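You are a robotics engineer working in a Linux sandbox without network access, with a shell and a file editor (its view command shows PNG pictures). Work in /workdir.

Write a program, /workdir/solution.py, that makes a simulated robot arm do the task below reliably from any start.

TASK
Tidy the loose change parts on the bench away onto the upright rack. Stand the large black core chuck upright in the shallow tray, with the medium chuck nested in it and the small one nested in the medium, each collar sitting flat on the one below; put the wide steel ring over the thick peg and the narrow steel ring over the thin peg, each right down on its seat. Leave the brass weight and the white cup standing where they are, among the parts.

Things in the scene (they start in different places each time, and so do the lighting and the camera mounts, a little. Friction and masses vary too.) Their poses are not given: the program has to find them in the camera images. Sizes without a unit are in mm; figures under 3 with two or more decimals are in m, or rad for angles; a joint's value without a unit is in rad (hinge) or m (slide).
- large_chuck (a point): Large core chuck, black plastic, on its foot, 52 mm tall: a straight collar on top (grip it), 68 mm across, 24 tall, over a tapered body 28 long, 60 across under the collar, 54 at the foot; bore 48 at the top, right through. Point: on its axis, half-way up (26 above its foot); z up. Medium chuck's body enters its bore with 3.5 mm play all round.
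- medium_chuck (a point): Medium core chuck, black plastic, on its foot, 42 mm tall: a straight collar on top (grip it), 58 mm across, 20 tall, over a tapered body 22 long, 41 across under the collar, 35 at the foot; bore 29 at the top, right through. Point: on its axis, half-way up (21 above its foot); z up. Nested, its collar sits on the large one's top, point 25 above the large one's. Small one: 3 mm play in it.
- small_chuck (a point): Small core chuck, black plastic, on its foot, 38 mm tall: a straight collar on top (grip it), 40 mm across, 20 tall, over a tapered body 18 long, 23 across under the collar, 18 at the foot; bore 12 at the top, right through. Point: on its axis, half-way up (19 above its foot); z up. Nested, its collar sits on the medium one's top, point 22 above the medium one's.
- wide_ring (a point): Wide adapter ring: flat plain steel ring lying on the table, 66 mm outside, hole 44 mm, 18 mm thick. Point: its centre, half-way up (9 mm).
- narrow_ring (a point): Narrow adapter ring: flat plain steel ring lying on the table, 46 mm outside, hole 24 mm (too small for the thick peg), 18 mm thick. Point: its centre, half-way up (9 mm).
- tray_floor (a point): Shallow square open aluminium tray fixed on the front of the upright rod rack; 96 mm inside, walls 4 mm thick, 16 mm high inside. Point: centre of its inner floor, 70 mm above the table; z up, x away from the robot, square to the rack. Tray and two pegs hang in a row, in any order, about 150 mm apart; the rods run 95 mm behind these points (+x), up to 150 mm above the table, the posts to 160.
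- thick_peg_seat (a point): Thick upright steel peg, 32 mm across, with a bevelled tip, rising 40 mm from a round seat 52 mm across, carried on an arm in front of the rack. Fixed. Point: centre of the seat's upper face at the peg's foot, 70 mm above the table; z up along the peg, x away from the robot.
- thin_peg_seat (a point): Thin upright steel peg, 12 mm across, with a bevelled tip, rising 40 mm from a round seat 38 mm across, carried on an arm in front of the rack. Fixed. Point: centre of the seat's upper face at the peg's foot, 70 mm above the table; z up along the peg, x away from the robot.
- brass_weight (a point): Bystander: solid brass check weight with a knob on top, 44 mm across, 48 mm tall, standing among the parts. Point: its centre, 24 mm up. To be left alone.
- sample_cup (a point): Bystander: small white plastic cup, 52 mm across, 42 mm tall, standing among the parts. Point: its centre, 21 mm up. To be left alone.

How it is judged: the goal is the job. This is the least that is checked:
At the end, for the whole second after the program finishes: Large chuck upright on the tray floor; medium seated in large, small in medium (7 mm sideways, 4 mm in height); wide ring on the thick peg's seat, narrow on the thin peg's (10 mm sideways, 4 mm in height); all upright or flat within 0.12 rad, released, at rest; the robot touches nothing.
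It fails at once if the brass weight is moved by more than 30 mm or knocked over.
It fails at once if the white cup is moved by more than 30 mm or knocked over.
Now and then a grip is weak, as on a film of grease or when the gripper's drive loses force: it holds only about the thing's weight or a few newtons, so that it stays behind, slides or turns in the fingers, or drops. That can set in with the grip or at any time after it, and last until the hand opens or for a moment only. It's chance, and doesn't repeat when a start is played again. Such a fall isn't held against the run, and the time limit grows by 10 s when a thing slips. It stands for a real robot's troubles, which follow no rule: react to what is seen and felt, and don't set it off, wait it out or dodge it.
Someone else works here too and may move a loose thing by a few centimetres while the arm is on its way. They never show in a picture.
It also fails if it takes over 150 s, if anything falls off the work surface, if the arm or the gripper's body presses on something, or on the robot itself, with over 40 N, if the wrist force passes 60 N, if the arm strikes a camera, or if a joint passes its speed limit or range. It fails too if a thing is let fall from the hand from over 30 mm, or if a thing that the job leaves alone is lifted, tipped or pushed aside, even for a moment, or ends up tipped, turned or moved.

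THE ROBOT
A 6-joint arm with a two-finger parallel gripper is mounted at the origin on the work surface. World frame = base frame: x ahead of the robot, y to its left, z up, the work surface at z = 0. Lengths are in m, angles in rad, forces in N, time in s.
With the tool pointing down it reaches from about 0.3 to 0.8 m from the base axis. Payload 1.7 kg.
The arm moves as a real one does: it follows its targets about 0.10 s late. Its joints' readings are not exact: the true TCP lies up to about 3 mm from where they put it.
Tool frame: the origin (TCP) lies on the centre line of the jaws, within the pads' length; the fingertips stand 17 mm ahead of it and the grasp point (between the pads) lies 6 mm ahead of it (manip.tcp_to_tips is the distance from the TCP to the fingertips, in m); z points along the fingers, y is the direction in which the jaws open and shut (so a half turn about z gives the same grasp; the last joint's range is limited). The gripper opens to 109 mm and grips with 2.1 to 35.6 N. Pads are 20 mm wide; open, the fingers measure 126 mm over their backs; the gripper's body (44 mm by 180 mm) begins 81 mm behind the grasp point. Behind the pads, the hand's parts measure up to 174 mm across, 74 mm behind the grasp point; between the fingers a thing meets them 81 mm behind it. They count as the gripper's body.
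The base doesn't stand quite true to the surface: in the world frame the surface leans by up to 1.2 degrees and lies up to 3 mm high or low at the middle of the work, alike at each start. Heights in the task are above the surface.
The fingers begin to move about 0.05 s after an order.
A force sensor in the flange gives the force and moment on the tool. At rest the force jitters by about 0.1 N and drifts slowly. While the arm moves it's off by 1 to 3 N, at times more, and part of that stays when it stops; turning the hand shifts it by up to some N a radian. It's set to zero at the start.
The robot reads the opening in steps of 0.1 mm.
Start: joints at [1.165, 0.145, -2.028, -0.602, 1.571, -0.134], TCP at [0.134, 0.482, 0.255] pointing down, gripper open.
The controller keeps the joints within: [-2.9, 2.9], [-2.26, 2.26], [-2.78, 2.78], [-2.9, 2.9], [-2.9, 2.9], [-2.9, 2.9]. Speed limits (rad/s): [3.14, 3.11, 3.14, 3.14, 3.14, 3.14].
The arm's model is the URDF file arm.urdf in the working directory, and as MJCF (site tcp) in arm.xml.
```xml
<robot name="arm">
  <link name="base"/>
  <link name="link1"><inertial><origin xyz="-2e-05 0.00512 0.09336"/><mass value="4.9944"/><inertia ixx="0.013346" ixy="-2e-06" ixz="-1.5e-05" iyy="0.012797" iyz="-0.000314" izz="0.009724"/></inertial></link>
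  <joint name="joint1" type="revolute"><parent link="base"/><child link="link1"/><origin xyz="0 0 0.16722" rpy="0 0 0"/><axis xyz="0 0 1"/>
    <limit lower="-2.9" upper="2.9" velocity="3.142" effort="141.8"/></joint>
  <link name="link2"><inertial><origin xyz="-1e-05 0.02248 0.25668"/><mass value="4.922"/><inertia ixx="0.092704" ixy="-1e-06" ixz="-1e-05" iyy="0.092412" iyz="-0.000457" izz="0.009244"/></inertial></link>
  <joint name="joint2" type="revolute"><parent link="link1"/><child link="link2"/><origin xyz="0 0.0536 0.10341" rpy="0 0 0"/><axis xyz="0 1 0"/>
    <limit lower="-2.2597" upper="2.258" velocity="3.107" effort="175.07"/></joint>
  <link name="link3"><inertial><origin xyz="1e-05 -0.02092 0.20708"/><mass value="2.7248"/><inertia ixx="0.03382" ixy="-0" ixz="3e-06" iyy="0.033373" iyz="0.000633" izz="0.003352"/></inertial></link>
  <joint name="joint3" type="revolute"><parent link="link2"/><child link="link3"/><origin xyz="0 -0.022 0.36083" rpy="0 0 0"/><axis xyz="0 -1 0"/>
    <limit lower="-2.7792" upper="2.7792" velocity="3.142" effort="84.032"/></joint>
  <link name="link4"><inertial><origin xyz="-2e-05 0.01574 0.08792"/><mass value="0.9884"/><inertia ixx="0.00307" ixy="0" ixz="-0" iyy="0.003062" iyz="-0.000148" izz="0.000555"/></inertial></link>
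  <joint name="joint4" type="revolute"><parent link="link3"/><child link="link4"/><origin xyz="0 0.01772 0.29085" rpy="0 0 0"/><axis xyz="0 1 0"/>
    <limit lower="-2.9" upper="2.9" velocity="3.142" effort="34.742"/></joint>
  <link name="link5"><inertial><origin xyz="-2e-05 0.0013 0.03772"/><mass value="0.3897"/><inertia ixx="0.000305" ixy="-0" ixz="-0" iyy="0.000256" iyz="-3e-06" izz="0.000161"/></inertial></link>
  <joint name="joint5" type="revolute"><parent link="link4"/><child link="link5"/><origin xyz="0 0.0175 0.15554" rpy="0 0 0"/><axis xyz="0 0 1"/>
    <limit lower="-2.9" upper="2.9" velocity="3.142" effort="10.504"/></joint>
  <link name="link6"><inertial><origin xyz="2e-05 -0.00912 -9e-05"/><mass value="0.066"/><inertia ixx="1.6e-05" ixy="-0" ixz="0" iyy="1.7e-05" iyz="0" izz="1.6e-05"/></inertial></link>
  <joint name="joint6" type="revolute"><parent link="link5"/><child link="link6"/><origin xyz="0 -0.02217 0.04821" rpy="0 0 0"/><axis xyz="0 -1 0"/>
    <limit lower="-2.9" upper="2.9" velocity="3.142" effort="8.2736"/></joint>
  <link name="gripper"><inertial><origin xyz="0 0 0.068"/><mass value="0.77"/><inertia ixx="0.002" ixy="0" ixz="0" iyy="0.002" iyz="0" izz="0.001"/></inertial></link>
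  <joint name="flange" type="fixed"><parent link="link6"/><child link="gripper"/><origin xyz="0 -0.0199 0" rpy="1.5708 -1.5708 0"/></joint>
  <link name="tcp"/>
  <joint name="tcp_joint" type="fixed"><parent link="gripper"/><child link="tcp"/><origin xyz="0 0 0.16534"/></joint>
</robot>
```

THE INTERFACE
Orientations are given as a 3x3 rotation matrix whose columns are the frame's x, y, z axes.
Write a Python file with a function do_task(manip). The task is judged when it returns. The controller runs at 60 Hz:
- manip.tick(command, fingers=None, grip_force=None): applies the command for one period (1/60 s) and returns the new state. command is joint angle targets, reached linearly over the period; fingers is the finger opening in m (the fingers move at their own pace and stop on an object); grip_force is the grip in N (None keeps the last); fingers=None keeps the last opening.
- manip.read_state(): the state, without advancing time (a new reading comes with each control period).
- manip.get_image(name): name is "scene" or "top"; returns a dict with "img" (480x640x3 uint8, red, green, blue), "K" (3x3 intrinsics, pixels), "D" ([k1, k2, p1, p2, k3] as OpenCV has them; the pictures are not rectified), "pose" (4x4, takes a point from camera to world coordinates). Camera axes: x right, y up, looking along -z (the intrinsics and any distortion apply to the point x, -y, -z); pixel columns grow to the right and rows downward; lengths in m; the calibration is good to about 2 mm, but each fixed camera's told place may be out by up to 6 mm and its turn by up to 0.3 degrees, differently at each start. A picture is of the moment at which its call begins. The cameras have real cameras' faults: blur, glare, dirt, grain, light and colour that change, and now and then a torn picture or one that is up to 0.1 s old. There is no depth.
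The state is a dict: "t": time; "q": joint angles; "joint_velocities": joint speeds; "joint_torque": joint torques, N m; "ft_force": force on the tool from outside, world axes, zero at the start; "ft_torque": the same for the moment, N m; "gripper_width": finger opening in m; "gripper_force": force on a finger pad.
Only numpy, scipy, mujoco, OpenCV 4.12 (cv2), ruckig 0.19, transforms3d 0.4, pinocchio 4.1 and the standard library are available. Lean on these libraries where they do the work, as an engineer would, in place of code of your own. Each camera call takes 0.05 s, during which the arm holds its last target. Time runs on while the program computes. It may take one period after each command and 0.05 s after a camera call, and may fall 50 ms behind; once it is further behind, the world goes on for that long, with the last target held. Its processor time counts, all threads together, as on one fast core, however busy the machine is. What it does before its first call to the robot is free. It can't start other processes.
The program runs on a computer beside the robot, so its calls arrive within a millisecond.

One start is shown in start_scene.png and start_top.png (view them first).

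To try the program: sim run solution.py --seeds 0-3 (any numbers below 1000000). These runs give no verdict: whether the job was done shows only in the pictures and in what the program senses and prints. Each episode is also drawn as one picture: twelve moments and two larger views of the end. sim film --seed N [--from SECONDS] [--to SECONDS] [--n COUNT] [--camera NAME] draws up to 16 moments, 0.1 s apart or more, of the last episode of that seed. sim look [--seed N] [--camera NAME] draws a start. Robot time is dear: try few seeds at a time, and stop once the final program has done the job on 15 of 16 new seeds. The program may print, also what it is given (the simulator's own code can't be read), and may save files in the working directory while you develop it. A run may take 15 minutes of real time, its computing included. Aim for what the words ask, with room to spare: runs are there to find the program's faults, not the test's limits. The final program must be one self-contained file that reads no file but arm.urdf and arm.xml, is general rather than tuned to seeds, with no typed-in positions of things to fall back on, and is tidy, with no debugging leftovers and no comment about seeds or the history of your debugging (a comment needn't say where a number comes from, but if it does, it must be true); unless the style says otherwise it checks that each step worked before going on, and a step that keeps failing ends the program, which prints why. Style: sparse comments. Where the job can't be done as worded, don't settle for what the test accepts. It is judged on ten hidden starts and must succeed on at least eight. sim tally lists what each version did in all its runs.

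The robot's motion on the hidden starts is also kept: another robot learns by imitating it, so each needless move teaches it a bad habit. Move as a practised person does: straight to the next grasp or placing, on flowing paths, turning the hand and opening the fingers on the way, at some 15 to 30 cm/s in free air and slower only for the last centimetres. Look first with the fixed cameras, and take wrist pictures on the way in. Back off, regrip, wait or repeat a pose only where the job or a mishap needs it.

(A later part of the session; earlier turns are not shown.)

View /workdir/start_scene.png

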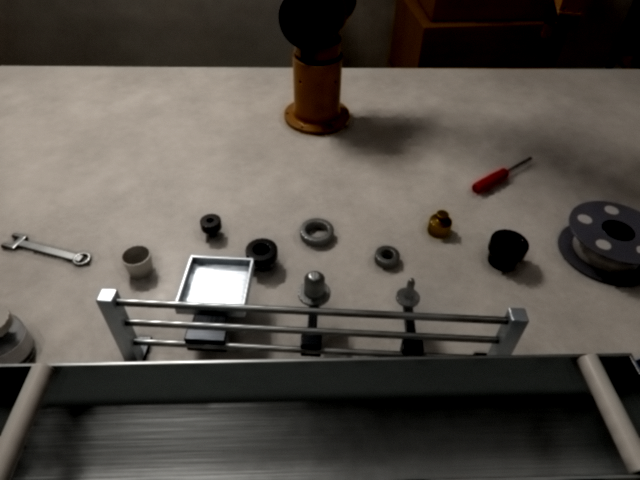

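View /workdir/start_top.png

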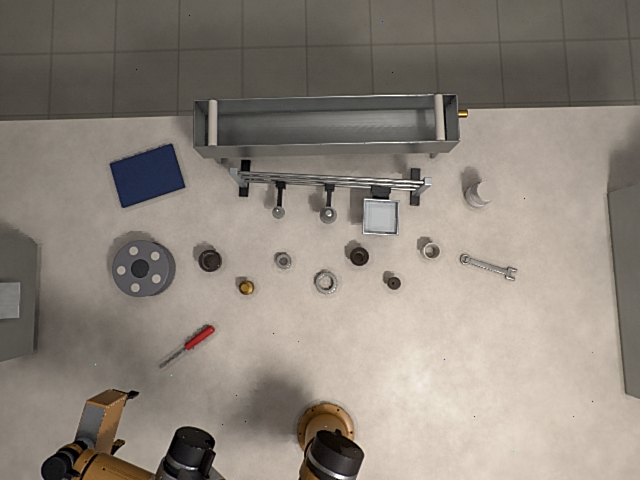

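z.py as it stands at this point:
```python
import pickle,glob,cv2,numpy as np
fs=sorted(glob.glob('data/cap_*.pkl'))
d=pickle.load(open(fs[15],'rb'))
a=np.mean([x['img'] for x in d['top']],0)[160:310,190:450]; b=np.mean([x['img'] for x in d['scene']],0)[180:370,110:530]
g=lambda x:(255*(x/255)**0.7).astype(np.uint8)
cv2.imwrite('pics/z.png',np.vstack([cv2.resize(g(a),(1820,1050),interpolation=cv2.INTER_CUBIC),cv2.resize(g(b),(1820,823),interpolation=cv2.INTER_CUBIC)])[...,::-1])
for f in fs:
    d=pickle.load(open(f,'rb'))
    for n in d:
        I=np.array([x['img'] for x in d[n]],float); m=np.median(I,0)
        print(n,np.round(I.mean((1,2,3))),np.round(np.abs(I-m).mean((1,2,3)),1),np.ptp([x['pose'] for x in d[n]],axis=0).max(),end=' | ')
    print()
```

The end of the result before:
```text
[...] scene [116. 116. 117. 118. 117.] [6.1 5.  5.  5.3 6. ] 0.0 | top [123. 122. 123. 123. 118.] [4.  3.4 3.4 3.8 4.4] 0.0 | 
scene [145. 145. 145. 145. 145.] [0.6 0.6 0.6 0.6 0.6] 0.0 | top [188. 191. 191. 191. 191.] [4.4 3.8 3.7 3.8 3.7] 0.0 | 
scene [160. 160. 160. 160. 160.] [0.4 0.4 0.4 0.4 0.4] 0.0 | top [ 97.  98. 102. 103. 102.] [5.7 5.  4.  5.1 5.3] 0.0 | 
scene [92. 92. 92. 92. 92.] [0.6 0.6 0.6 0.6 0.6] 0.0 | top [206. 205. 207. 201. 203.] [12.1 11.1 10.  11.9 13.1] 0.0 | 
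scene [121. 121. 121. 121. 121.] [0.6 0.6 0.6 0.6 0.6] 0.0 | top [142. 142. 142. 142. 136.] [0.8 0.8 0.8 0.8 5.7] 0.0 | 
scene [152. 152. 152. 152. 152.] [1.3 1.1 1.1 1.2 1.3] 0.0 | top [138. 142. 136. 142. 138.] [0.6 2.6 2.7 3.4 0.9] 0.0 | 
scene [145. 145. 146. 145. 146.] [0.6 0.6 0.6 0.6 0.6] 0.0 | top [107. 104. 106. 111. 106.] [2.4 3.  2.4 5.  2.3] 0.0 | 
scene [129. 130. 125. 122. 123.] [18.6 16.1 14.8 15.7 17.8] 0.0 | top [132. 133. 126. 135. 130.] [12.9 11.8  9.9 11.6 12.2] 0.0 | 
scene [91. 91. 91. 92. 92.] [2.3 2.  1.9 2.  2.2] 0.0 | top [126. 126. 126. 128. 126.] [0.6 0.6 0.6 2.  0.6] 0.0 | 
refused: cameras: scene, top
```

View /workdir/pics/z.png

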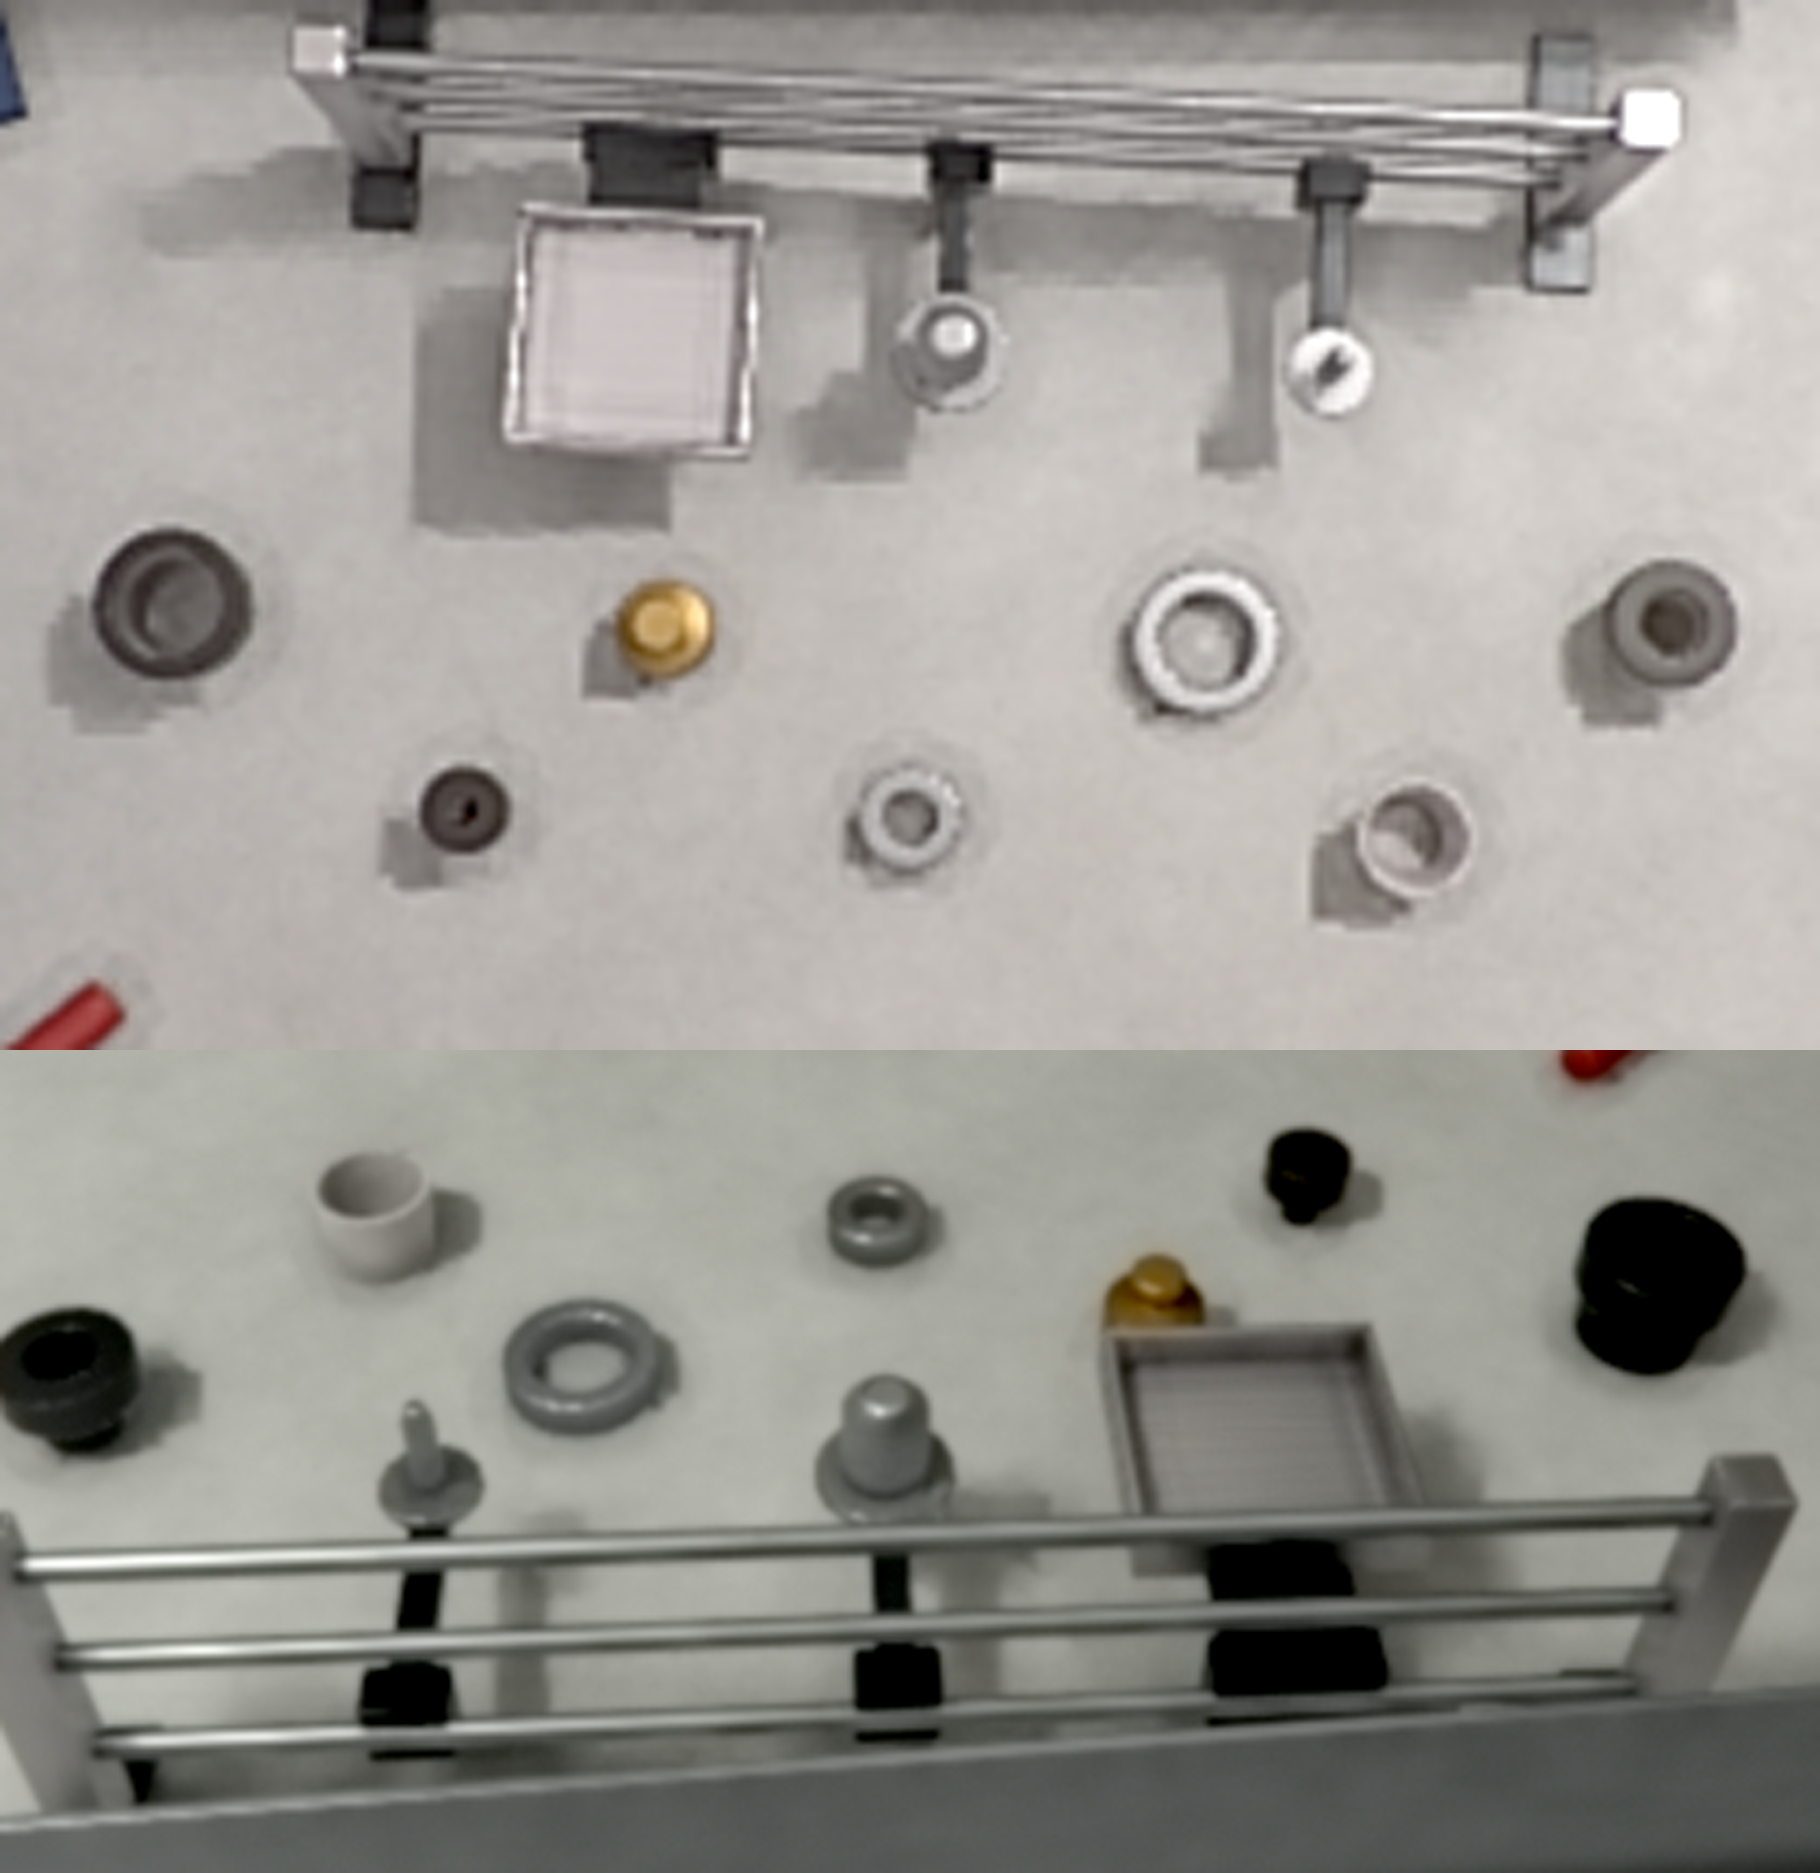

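```bash
cd /workdir; cat > z.py <<'E'
import pickle,glob,cv2,numpy as np
fs=sorted(glob.glob('data/cap_*.pkl'))
rows=[]
for s,n in [(14,'scene'),(14,'top'),(3,'scene'),(10,'top'),(9,'top')]:
    d=pickle.load(open(fs[s],'rb'))
    rows.append(np.hstack([cv2.resize(x['img'],(400,300),interpolation=cv2.INTER_AREA) for x in d[n]]))
cv2.imwrite('pics/z.png',np.vstack(rows)[...,::-1])
for f in fs:
    d=pickle.load(open(f,'rb'))
    for n in d:
        g=[cv2.Laplacian(cv2.GaussianBlur(x['img'].mean(2),(0,0),1),-1) for x in d[n]]
        print(n,[np.round(cv2.phaseCorrelate(g[0],x)[0],1).tolist() for x in g[1:]],end='')
    print()
E
python z.py
```

View /workdir/pics/z.png

```text
scene [[0.0, 0.0], [0.0, 0.0], [-0.0, -0.0], [-0.0, 0.0]]top [[0.0, 0.0], [-0.0, 0.0], [0.0, 0.0], [0.0, -0.0]]
scene [[-0.0, 0.0], [-0.0, 0.0], [0.0, 0.0], [-0.0, 0.0]]top [[-0.0, -0.0], [0.0, -0.0], [-0.0, 0.0], [-0.0, -0.0]]
scene [[-0.0, 0.0], [0.0, 0.0], [-0.0, 0.0], [-0.0, 0.0]]top [[0.0, -0.0], [-0.0, -0.0], [0.0, 0.0], [-0.0, 0.0]]
scene [[0.0, 0.0], [0.0, 0.0], [0.0, 0.0], [-0.0, 0.0]]top [[-0.0, 0.0], [0.0, -0.0], [-0.0, -0.0], [0.0, 0.0]]
scene [[0.0, -0.0], [0.0, 0.0], [0.0, 0.0], [-0.0, -0.0]]top [[0.0, 0.0], [-0.0, 0.0], [0.0, 0.0], [0.0, 0.0]]
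scene [[0.0, -0.0], [0.0, 0.0], [0.0, -0.0], [0.0, -0.0]]top [[-0.0, 0.0], [-0.0, 0.0], [-0.0, -0.0], [-0.0, 0.0]]
scene [[0.0, 0.0], [0.0, 0.0], [0.0, 0.0], [0.0, 0.0]]top [[-0.0, -0.0], [-0.0, 0.0], [-0.0, -0.0], [-0.0, -0.0]]
scene [[-0.0, -0.0], [-0.0, -0.0], [-0.0, -0.0], [0.0, -0.0]]top [[-0.0, -0.0], [-0.0, -0.0], [-0.0, -0.0], [-0.0, -0.0]]
scene [[0.0, 0.0], [0.0, 0.0], [0.0, -0.0], [-0.0, 0.0]]top [[-0.0, 0.0], [-0.0, -0.0], [-0.0, -0.0], [-0.0, -0.0]]
scene [[-0.0, 0.0], [0.0, 0.0], [-0.0, 0.0], [0.0, -0.0]]top [[0.0, -0.0], [0.0, -0.0], [0.0, 0.0], [0.0, 0.0]]
scene [[-0.0, -0.0], [0.0, 0.0], [0.0, -0.0], [0.0, -0.0]]top [[-0.0, 0.0], [0.0, 0.0], [0.0, -0.0], [0.0, -0.0]]
scene [[-0.0, -0.0], [0.0, -0.0], [0.0, -0.0], [0.0, -0.0]]top [[0.0, -0.0], [0.0, 0.0], [0.0, -0.0], [0.0, -0.0]]
scene [[0.0, 0.0], [-0.0, 0.0], [-0.0, -0.0], [-0.0, -0.0]]top [[0.0, -0.0], [0.0, -0.0], [-0.0, 0.0], [0.0, 0.0]]
scene [[-0.0, -0.0], [0.0, -0.0], [-0.0, 0.0], [0.0, 0.0]]top [[0.0, -0.0], [0.0, -0.0], [0.0, -0.0], [-0.0, 0.0]]
scene [[0.0, 0.0], [0.0, -0.0], [-0.0, -0.0], [-0.0, -0.0]]top [[-0.0, 0.0], [0.0, 0.0], [-0.0, -0.0], [0.0, -0.0]]
scene [[-0.0, 0.0], [-0.0, 0.0], [0.0, 0.0], [-0.0, 0.0]]top [[0.0, 0.0], [0.0, 0.0], [-0.0, 0.0], [0.0, -0.0]]
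```

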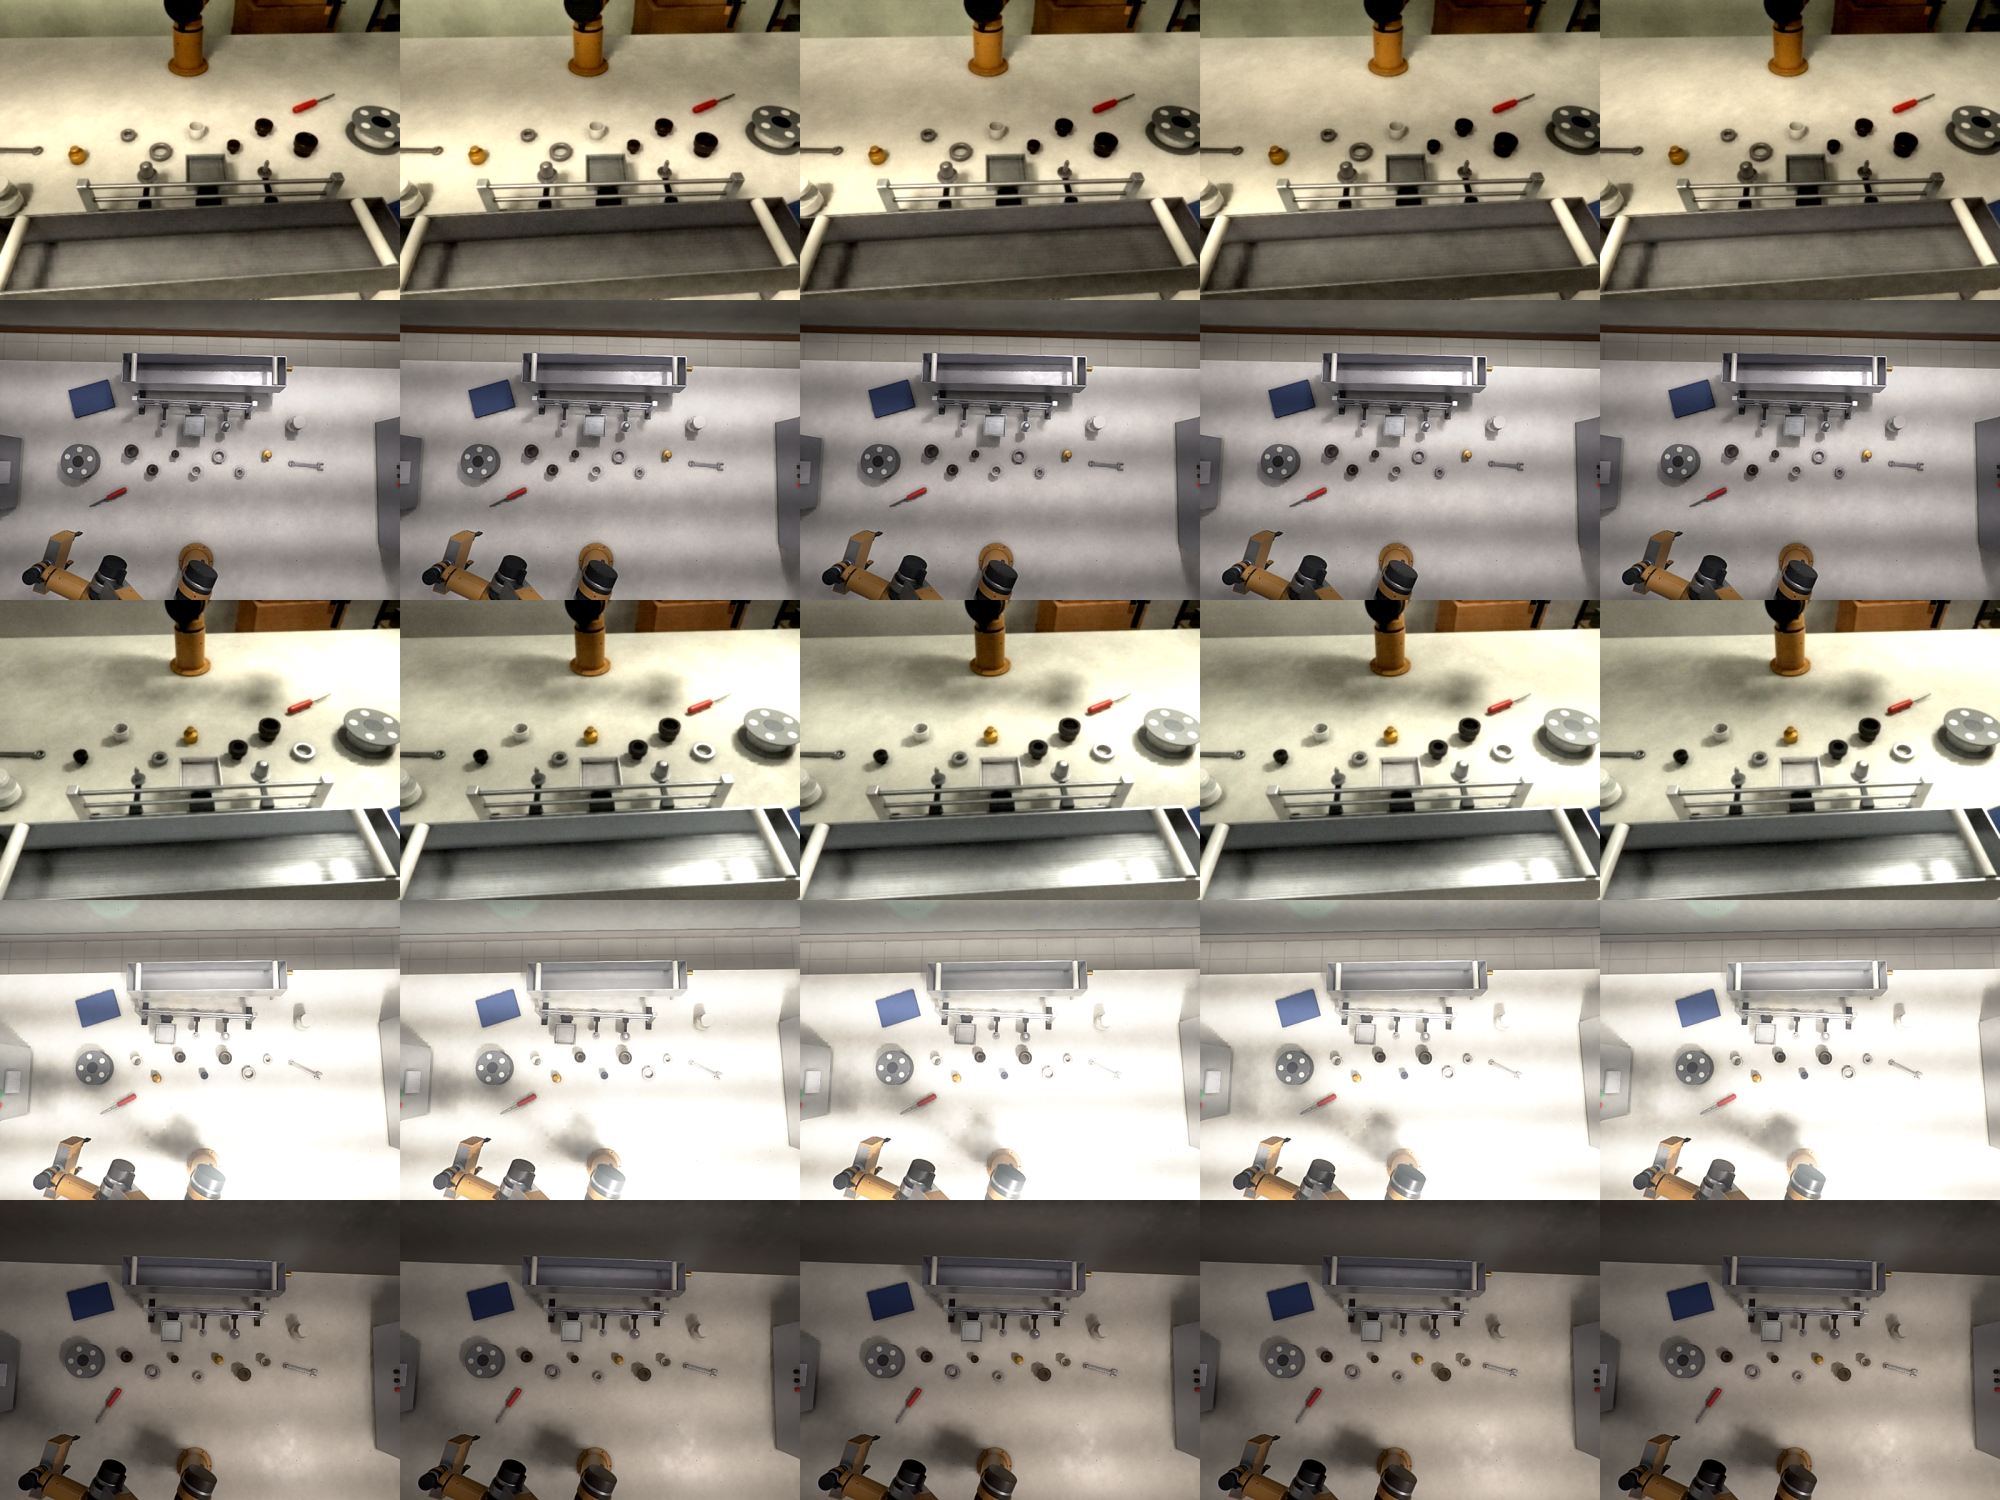

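```bash
cd /workdir; cat > motion0.py <<'E'
import numpy as np, mujoco, pickle, ruckig
from scipy.spatial.transform import Rotation as Rot
M=mujoco.MjModel.from_xml_path('arm.xml'); D=mujoco.MjData(M)
def fk(q):
    D.qpos[:]=q; mujoco.mj_kinematics(M,D); return D.site_xpos[0].copy(), D.site_xmat[0].reshape(3,3).copy()
def ik(q,p,R):
    q=q.copy(); J=np.zeros((6,6))
    for _ in range(20):
        p0,R0=fk(q); e=np.r_[p-p0,Rot.from_matrix(R@R0.T).as_rotvec()]
        if np.abs(e).max()<1e-6: break
        mujoco.mj_comPos(M,D); mujoco.mj_jacSite(M,D,J[:3],J[3:],0); q+=np.linalg.solve(J,e)
    return q
def Rh(yaw): return Rot.from_euler('z',yaw).as_matrix()@np.diag([-1.,1,-1])
E
python - <<'E'
from motion0 import *
q=np.array([1.165, 0.145, -2.028, -0.602, 1.571, -0.134]); p,R=fk(q); print(p,R.round(3))
y0=np.arctan2(-R[0,1],R[1,1]); print(y0)
for yt in (0,np.pi*np.sign(y0)):
  qq=q
  for s in np.linspace(0,1,50): qq=ik(qq,p+(np.array([.45,0,.05])-p)*s,Rh(y0+(yt-y0)*s))
  print(yt,qq)
import glob,cv2
d=pickle.load(open(sorted(glob.glob('data/cap_*.pkl'))[0],'rb'))['top'][0]
for u,v in [(141,281),(211,339),(296,282),(378,346),(458,274),(541,348),(610,288),(247,175),(361,180),(477,185)]:
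    uv=cv2.undistortPoints(np.array([[[150+u/2.2857,130+v/2.2857]]]),d['K'],d['D'])[0,0]
    r=d['pose'][:3,:3]@[uv[0],-uv[1],-1]; c=d['pose'][:3,3]; print((c+r*(0.04-c[2])/r[2]).round(3))
E
```

```text
[0.13417843 0.48168248 0.25546707] [[ 0.268  0.963 -0.   ]
 [ 0.963 -0.268 -0.   ]
 [-0.    -0.    -1.   ]]
-1.8425963681787747
0 [-0.14904029  0.69369276 -2.41160685 -1.53450274  1.57079996 -3.29063661]
-3.141592653589793 [-0.1490396   0.69369368 -2.4116068  -1.53450471  1.57079269 -0.14904327]
[0.524 0.323 0.04 ]
[0.448 0.227 0.04 ]
[0.527 0.115 0.04 ]
[0.443 0.004 0.04 ]
[ 0.541 -0.103  0.04 ]
[ 0.443 -0.215  0.04 ]
[ 0.525 -0.309  0.04 ]
[0.671 0.185 0.04 ]
[0.667 0.03  0.04 ]
[ 0.663 -0.128  0.04 ]
```

```bash
cd /workdir; (cat motion0.py; cat <<'E'
def Rh(yaw): return Rot.from_euler('z',yaw).as_matrix()@np.diag([1.,-1,-1])
def do_task(manip):
    s=manip.read_state(); q=s['q'].copy(); p,R=fk(q); cur=np.r_[p,np.arctan2(R[1,0],R[0,0])]
    log=[]; pics=[]
    def tick(x,**k):
        nonlocal q,s,cur
        cur=x; q=ik(q,x[:3],Rh(x[3])); s=manip.tick(q,**k); log.append(np.r_[s['t'],x,fk(s['q'])[0],s['ft_force'],s['ft_torque'],s['gripper_width'],s['gripper_force']])
    def go(x,T,**k):
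        a=cur.copy(); x=np.array(x,float)
        for u in np.linspace(0,1,int(T*60))[1:]: tick(a+(x-a)*u**3*(10-15*u+6*u*u),**k)
    def snap():
        go(cur,.4); pics.append((s,manip.get_image('scene'),manip.get_image('top')))
    go([.40,.15,.13,0],2.2); snap()
    go([.33,.22,.05,0],1,fingers=0.06); snap()
    go(cur,1,fingers=0.,grip_force=20); snap()
    for x,y in [(.33,.22),(.53,.22),(.53,0),(.53,-.21),(.33,-.22),(.33,0)]:
        go([*cur[:2],.09,0],.6); go([x,y,.09,0],1.3); go([x,y,.03,0],.7); go(cur,.3)
        f0=s['ft_force'][2]
        while s['ft_force'][2]-f0<3 and cur[2]>0: tick(cur-[0,0,.01/60,0])
        a=fk(s['q'])[0]; go(cur,.3)
        print(x,y,'touch',a.round(4),'cmd',cur[2].round(4),'rest',fk(s['q'])[0][2].round(4),(s['ft_force'][2]-f0).round(1))
    go([*cur[:2],.2,0],1,fingers=.08); go([.66,0.03,.16,0],1.6); snap()
    pickle.dump((np.array(log),pics),open('/workdir/data/probe.pkl','wb'))
E
) > probe.py; sim run probe.py --seeds 0; python - <<'E'
import pickle,cv2,numpy as np
L,P=pickle.load(open('/workdir/data/probe.pkl','rb'))
cv2.imwrite('/workdir/pics/z.png',cv2.resize(np.vstack([np.hstack([a['img'],b['img']]) for s,a,b in [P[0],P[1],P[3]]]),None,fx=1.4,fy=1.4,interpolation=cv2.INTER_CUBIC)[...,::-1])
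np.set_printoptions(precision=4,suppress=True,linewidth=200)
print(L[:330:6][:,[0,1,2,3,5,6,7,8,9,10,14,15]])
i=np.argmax(L[:,10]>4); print(L[i-20:i+20][:,[0,3,7,8,9,10]])
E
```

View /workdir/pics/z.png

```text
seed 0: ran (38.28 s)
  peaks (forces smoothed over 0.04 s; joint_speed as a share of its limit): {'wrist_N': 39.99, 'joint_speed': 1.05}
  printed:
    0.33 0.22 touch [0.33   0.22   0.0172] cmd 0.0163 rest 0.0171 31.6
    0.53 0.22 touch [0.53   0.22   0.0158] cmd 0.0148 rest 0.0157 22.9
    0.53 0 touch [ 0.53   -0.      0.0142] cmd 0.0133 rest 0.0141 25.2
    0.53 -0.21 touch [ 0.53   -0.2101  0.0124] cmd 0.0115 rest 0.0124 23.0
    0.33 -0.22 touch [ 0.3299 -0.2201  0.0138] cmd 0.0128 rest 0.0137 31.3
    0.33 0 touch [ 0.3414 -0.0023  0.016 ] cmd 0.0148 rest 0.0159 12.8
seed 0 drawn, picture: /workdir/pics/film_17_0.png
1 run
[[ 0.0167  0.134   0.4813  0.2547  0.134   0.4813  0.2547  0.1394  0.0606  0.001   0.1087  0.    ]
 [ 0.1167  0.1344  0.4808  0.2545  0.134   0.4813  0.2547  0.1702  0.0105 -0.036   0.1087  0.    ]
 [ 0.2167  0.1363  0.4785  0.2536  0.134   0.4808  0.2542 -0.5875  0.3781  0.0025  0.1087  0.    ]
 [ 0.3167  0.1405  0.4732  0.2516  0.1358  0.4782  0.253  -0.6776  0.3698  0.4654  0.1087  0.    ]
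 [ 0.4167  0.1476  0.4643  0.2483  0.1406  0.4724  0.251  -0.9188  0.4273 -0.1755  0.1087  0.    ]
 [ 0.5167  0.158   0.4515  0.2435  0.1485  0.4628  0.2475 -0.033   0.6121 -0.4911  0.1087  0.    ]
 [ 0.6167  0.1714  0.4347  0.2371  0.1593  0.4495  0.2426 -0.5379  0.6632 -0.212   0.1087  0.    ]
 [ 0.7167  0.1879  0.4142  0.2294  0.1731  0.4324  0.2363 -0.1748  0.0998 -0.3121  0.1087  0.    ]
 [ 0.8167  0.2068  0.3906  0.2206  0.1898  0.4118  0.2287 -0.5413  0.144   0.5554  0.1087  0.    ]
 [ 0.9167  0.2277  0.3646  0.2107  0.2089  0.388   0.2199  1.0252 -0.5317 -0.9993  0.1087  0.    ]
 [ 1.0167  0.2499  0.3369  0.2003  0.23    0.3619  0.2103  2.3169 -0.3874 -0.2222  0.1087  0.    ]
 [ 1.1167  0.2727  0.3085  0.1897  0.2524  0.3344  0.2013  1.2171 -0.2131 -0.0149  0.1087  0.    ]
 [ 1.2167  0.2953  0.2804  0.1791  0.2755  0.3063  0.1922  3.4446 -0.9106 -0.7612  0.1087  0.    ]
 [ 1.3167  0.317   0.2534  0.1689  0.2981  0.2783  0.1816  1.6791 -1.6271 -0.8115  0.1087  0.    ]
 [ 1.4167  0.337   0.2285  0.1595  0.3195  0.2514  0.1713  2.5696 -2.1415 -1.0294  0.1087  0.    ]
 [ 1.5167  0.3547  0.2064  0.1512  0.3393  0.2265  0.1618  3.6032 -1.9218 -0.1717  0.1087  0.    ]
 [ 1.6167  0.3697  0.1877  0.1442  0.3566  0.2045  0.1532  3.5003 -2.6976  0.6531  0.1087  0.    ]
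 [ 1.7167  0.3816  0.1729  0.1386  0.3692  0.1854  0.1447  4.0956 -2.4561 -0.6044  0.1087  0.    ]
 [ 1.8167  0.3904  0.162   0.1345  0.3796  0.1706  0.1384  3.6433 -3.5867 -0.8935  0.1087  0.    ]
 [ 1.9167  0.396   0.155   0.1319  0.3883  0.1602  0.1346  4.2182 -3.9713 -0.0327  0.1087  0.    ]
 [ 2.0167  0.3989  0.1513  0.1305  0.3947  0.154   0.1322  3.3874 -3.8808 -0.0461  0.1087  0.    ]
 [ 2.1167  0.3999  0.1501  0.13    0.398   0.151   0.1308  3.2216 -3.9508 -0.2091  0.1087  0.    ]
 [ 2.2167  0.4     0.15    0.13    0.3992  0.1502  0.1303  3.0853 -3.7616 -0.3379  0.1087  0.    ]
 [ 2.3167  0.4     0.15    0.13    0.3996  0.1502  0.1304  3.2052 -3.5303 -0.1747  0.1087  0.    ]
 [ 2.4167  0.4     0.15    0.13    0.3998  0.1503  0.1304  3.1156 -3.8206 -0.7131  0.1087  0.    ]
 [ 2.5167  0.4     0.15    0.13    0.3998  0.1503  0.1302  3.2959 -3.8115 -0.3903  0.1087  0.    ]
 [ 2.7167  0.3999  0.1501  0.1299  0.3999  0.1502  0.13    3.4041 -3.4878 -0.455   0.1087  0.    ]
 [ 2.8167  0.398   0.152   0.1278  0.4003  0.1502  0.1301  3.4968 -4.1039 -0.2841  0.0991  0.    ]
 [ 2.9167  0.3924  0.1576  0.1214  0.4013  0.1518  0.1296  4.6966 -4.1245  0.4569  0.0841  0.    ]
 [ 3.0167  0.3829  0.1671  0.1104  0.3956  0.1577  0.1231  3.6509 -5.566   0.9399  0.0684  0.    ]
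 [ 3.1167  0.3705  0.1795  0.0963  0.3859  0.1676  0.1118  4.2718 -4.3904 -0.0729  0.061   0.    ]
 [ 3.2167  0.3573  0.1927  0.0812  0.3734  0.1801  0.0972  3.6256 -4.7679  0.8741  0.0601  0.    ]
 [ 3.3167  0.3453  0.2047  0.0675  0.3599  0.1932  0.0814  4.0558 -4.9511  0.0121  0.06    0.    ]
 [ 3.4167  0.3363  0.2137  0.0572  0.3474  0.2049  0.0669  2.9198 -4.0624 -0.1409  0.06    0.    ]
 [ 3.5167  0.3314  0.2186  0.0516  0.3381  0.2133  0.0561  3.4432 -3.4714 -0.9974  0.06    0.    ]
 [ 3.6167  0.33    0.22    0.05    0.333   0.2179  0.0503  3.2185 -4.1997 -1.1332  0.06    0.    ]
 [ 3.7167  0.33    0.22    0.05    0.3315  0.2194  0.0495  3.454  -3.8238 -0.4129  0.06    0.    ]
 [ 3.8167  0.33    0.22    0.05    0.3311  0.2196  0.0497  4.0295 -4.0006 -0.1425  0.06    0.    ]
 [ 3.9167  0.33    0.22    0.05    0.3307  0.2195  0.0496  3.6397 -3.9728 -0.5025  0.06    0.    ]
 [ 4.0167  0.33    0.22    0.05    0.3303  0.2196  0.0496  3.2159 -3.6483 -0.1283  0.06    0.    ]
 [ 4.2167  0.33    0.22    0.05    0.3299  0.2198  0.0495  4.0334 -3.6325  0.1136  0.0582  0.    ]
 [ 4.3167  0.33    0.22    0.05    0.3298  0.2199  0.0495  3.7724 -3.5566 -0.2664  0.0455  0.    ]
 [ 4.4167  0.33    0.22    0.05    0.3299  0.22    0.0498  3.6096 -3.6557 -0.3566  0.0301  0.    ]
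 [ 4.5167  0.33    0.22    0.05    0.33    0.22    0.05    3.5414 -3.9873 -0.3862  0.0145  0.    ]
 [ 4.6167  0.33    0.22    0.05    0.33    0.22    0.05    3.4968 -4.2272 -0.3695  0.0024  0.    ]
 [ 4.7167  0.33    0.22    0.05    0.33    0.22    0.05    3.6552 -3.8649 -0.2041  0.0005  0.    ]
 [ 4.8167  0.33    0.22    0.05    0.33    0.22    0.05    3.6564 -3.9251 -0.2795  0.0005  0.    ]
 [ 4.9167  0.33    0.22    0.05    0.33    0.22    0.05    3.8262 -3.7733 -0.0509  0.0005  0.    ]
 [ 5.0167  0.33    0.22    0.05    0.33    0.22    0.05    3.4901 -4.057  -0.0774  0.0005  0.    ]
 [ 5.1167  0.33    0.22    0.05    0.33    0.22    0.05    3.5948 -4.0275 -0.1214  0.0005  0.    ]
 [ 5.2167  0.33    0.22    0.05    0.33    0.22    0.05    3.6438 -4.1008 -0.0192  0.0005  0.    ]
 [ 5.3167  0.33    0.22    0.05    0.33    0.22    0.05    3.4446 -4.1195 -0.1162  0.0005  0.    ]
 [ 5.4167  0.33    0.22    0.05    0.33    0.22    0.05    3.6888 -3.954  -0.3047  0.0005  0.    ]
 [ 5.6167  0.33    0.22    0.05    0.33    0.22    0.05    3.5655 -3.9772  0.0892  0.0005  0.    ]
 [ 5.7167  0.33    0.22    0.0523  0.3302  0.2201  0.0503  3.855  -4.155  -0.7906  0.0005  0.    ]]
[[  9.4833   0.0195   0.0204   3.888   -4.1378  -0.0629]
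 [  9.5      0.0193   0.0202   3.5573  -4.0154  -0.319 ]
 [  9.5167   0.0192   0.02     3.6358  -4.2031  -0.2934]
 [  9.5333   0.019    0.0199   4.0426  -4.2237  -0.323 ]
 [  9.55     0.0188   0.0197   3.6473  -4.0542  -0.0134]
 [  9.5667   0.0187   0.0195   3.6276  -4.1097   0.1771]
 [  9.5833   0.0185   0.0194   3.4697  -4.1108   0.1291]
 [  9.6      0.0183   0.0192   3.6857  -4.2683   0.3854]
 [  9.6167   0.0182   0.019    3.7629  -4.2048   0.1515]
 [  9.6333   0.018    0.0189   3.7014  -4.0211   0.0245]
 [  9.65     0.0178   0.0187   3.49    -4.6166   0.3356]
 [  9.6667   0.0177   0.0185   3.1407  -4.6091   0.2976]
 [  9.6833   0.0175   0.0184   3.6395  -4.4596   0.1201]
 [  9.7      0.0173   0.0182   3.5391  -4.4488   0.1434]
 [  9.7167   0.0172   0.018    3.3716  -4.4038  -0.0934]
 [  9.7333   0.017    0.0179   3.6178  -4.2212  -0.0702]
 [  9.75     0.0168   0.0177   3.4025  -4.605    0.0547]
 [  9.7667   0.0167   0.0175   3.1743  -4.1645   0.298 ]
 [  9.7833   0.0165   0.0174   3.4992  -4.4333  -0.0044]
 [  9.8      0.0163   0.0172   2.638   -4.6171   3.2657]
 [  9.8167   0.0163   0.0172  -2.2089  -7.309   11.5683]
 [  9.8333   0.0163   0.0172  -7.5271 -10.0549  18.6936]
 [  9.85     0.0163   0.0171 -11.4497 -11.8934  23.717 ]
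 [  9.8667   0.0163   0.0171 -15.2076 -13.6504  28.0001]
 [  9.8833   0.0163   0.0171 -17.4494 -15.0897  31.0326]
 [  9.9      0.0163   0.0171 -18.6072 -15.7317  32.2746]
 [  9.9167   0.0163   0.0171 -18.7016 -16.5874  32.6802]
 [  9.9333   0.0163   0.0171 -18.6246 -16.9342  32.082 ]
 [  9.95     0.0163   0.0171 -18.2441 -16.6774  32.1893]
 [  9.9667   0.0163   0.0171 -18.3725 -16.9523  31.5652]
 [  9.9833   0.0163   0.0171 -18.0094 -16.7699  31.7329]
 [ 10.       0.0163   0.0171 -17.8667 -16.9541  31.7328]
 [ 10.0167   0.0163   0.0171 -18.2559 -16.9427  31.9156]
 [ 10.0333   0.0163   0.0171 -17.8685 -16.8392  31.5771]
 [ 10.05     0.0163   0.0171 -18.0399 -17.0069  31.572 ]
 [ 10.0667   0.0163   0.0171 -17.9911 -17.0909  31.887 ]
 [ 10.0833   0.0163   0.0171 -17.9012 -16.6645  31.6393]
 [ 10.1      0.0163   0.0171 -18.0863 -17.0208  31.8282]
 [ 10.1167   0.0165   0.0171 -17.7142 -17.0029  31.8203]
 [ 10.1333   0.0167   0.0171 -17.8192 -17.0848  31.6548]]
```

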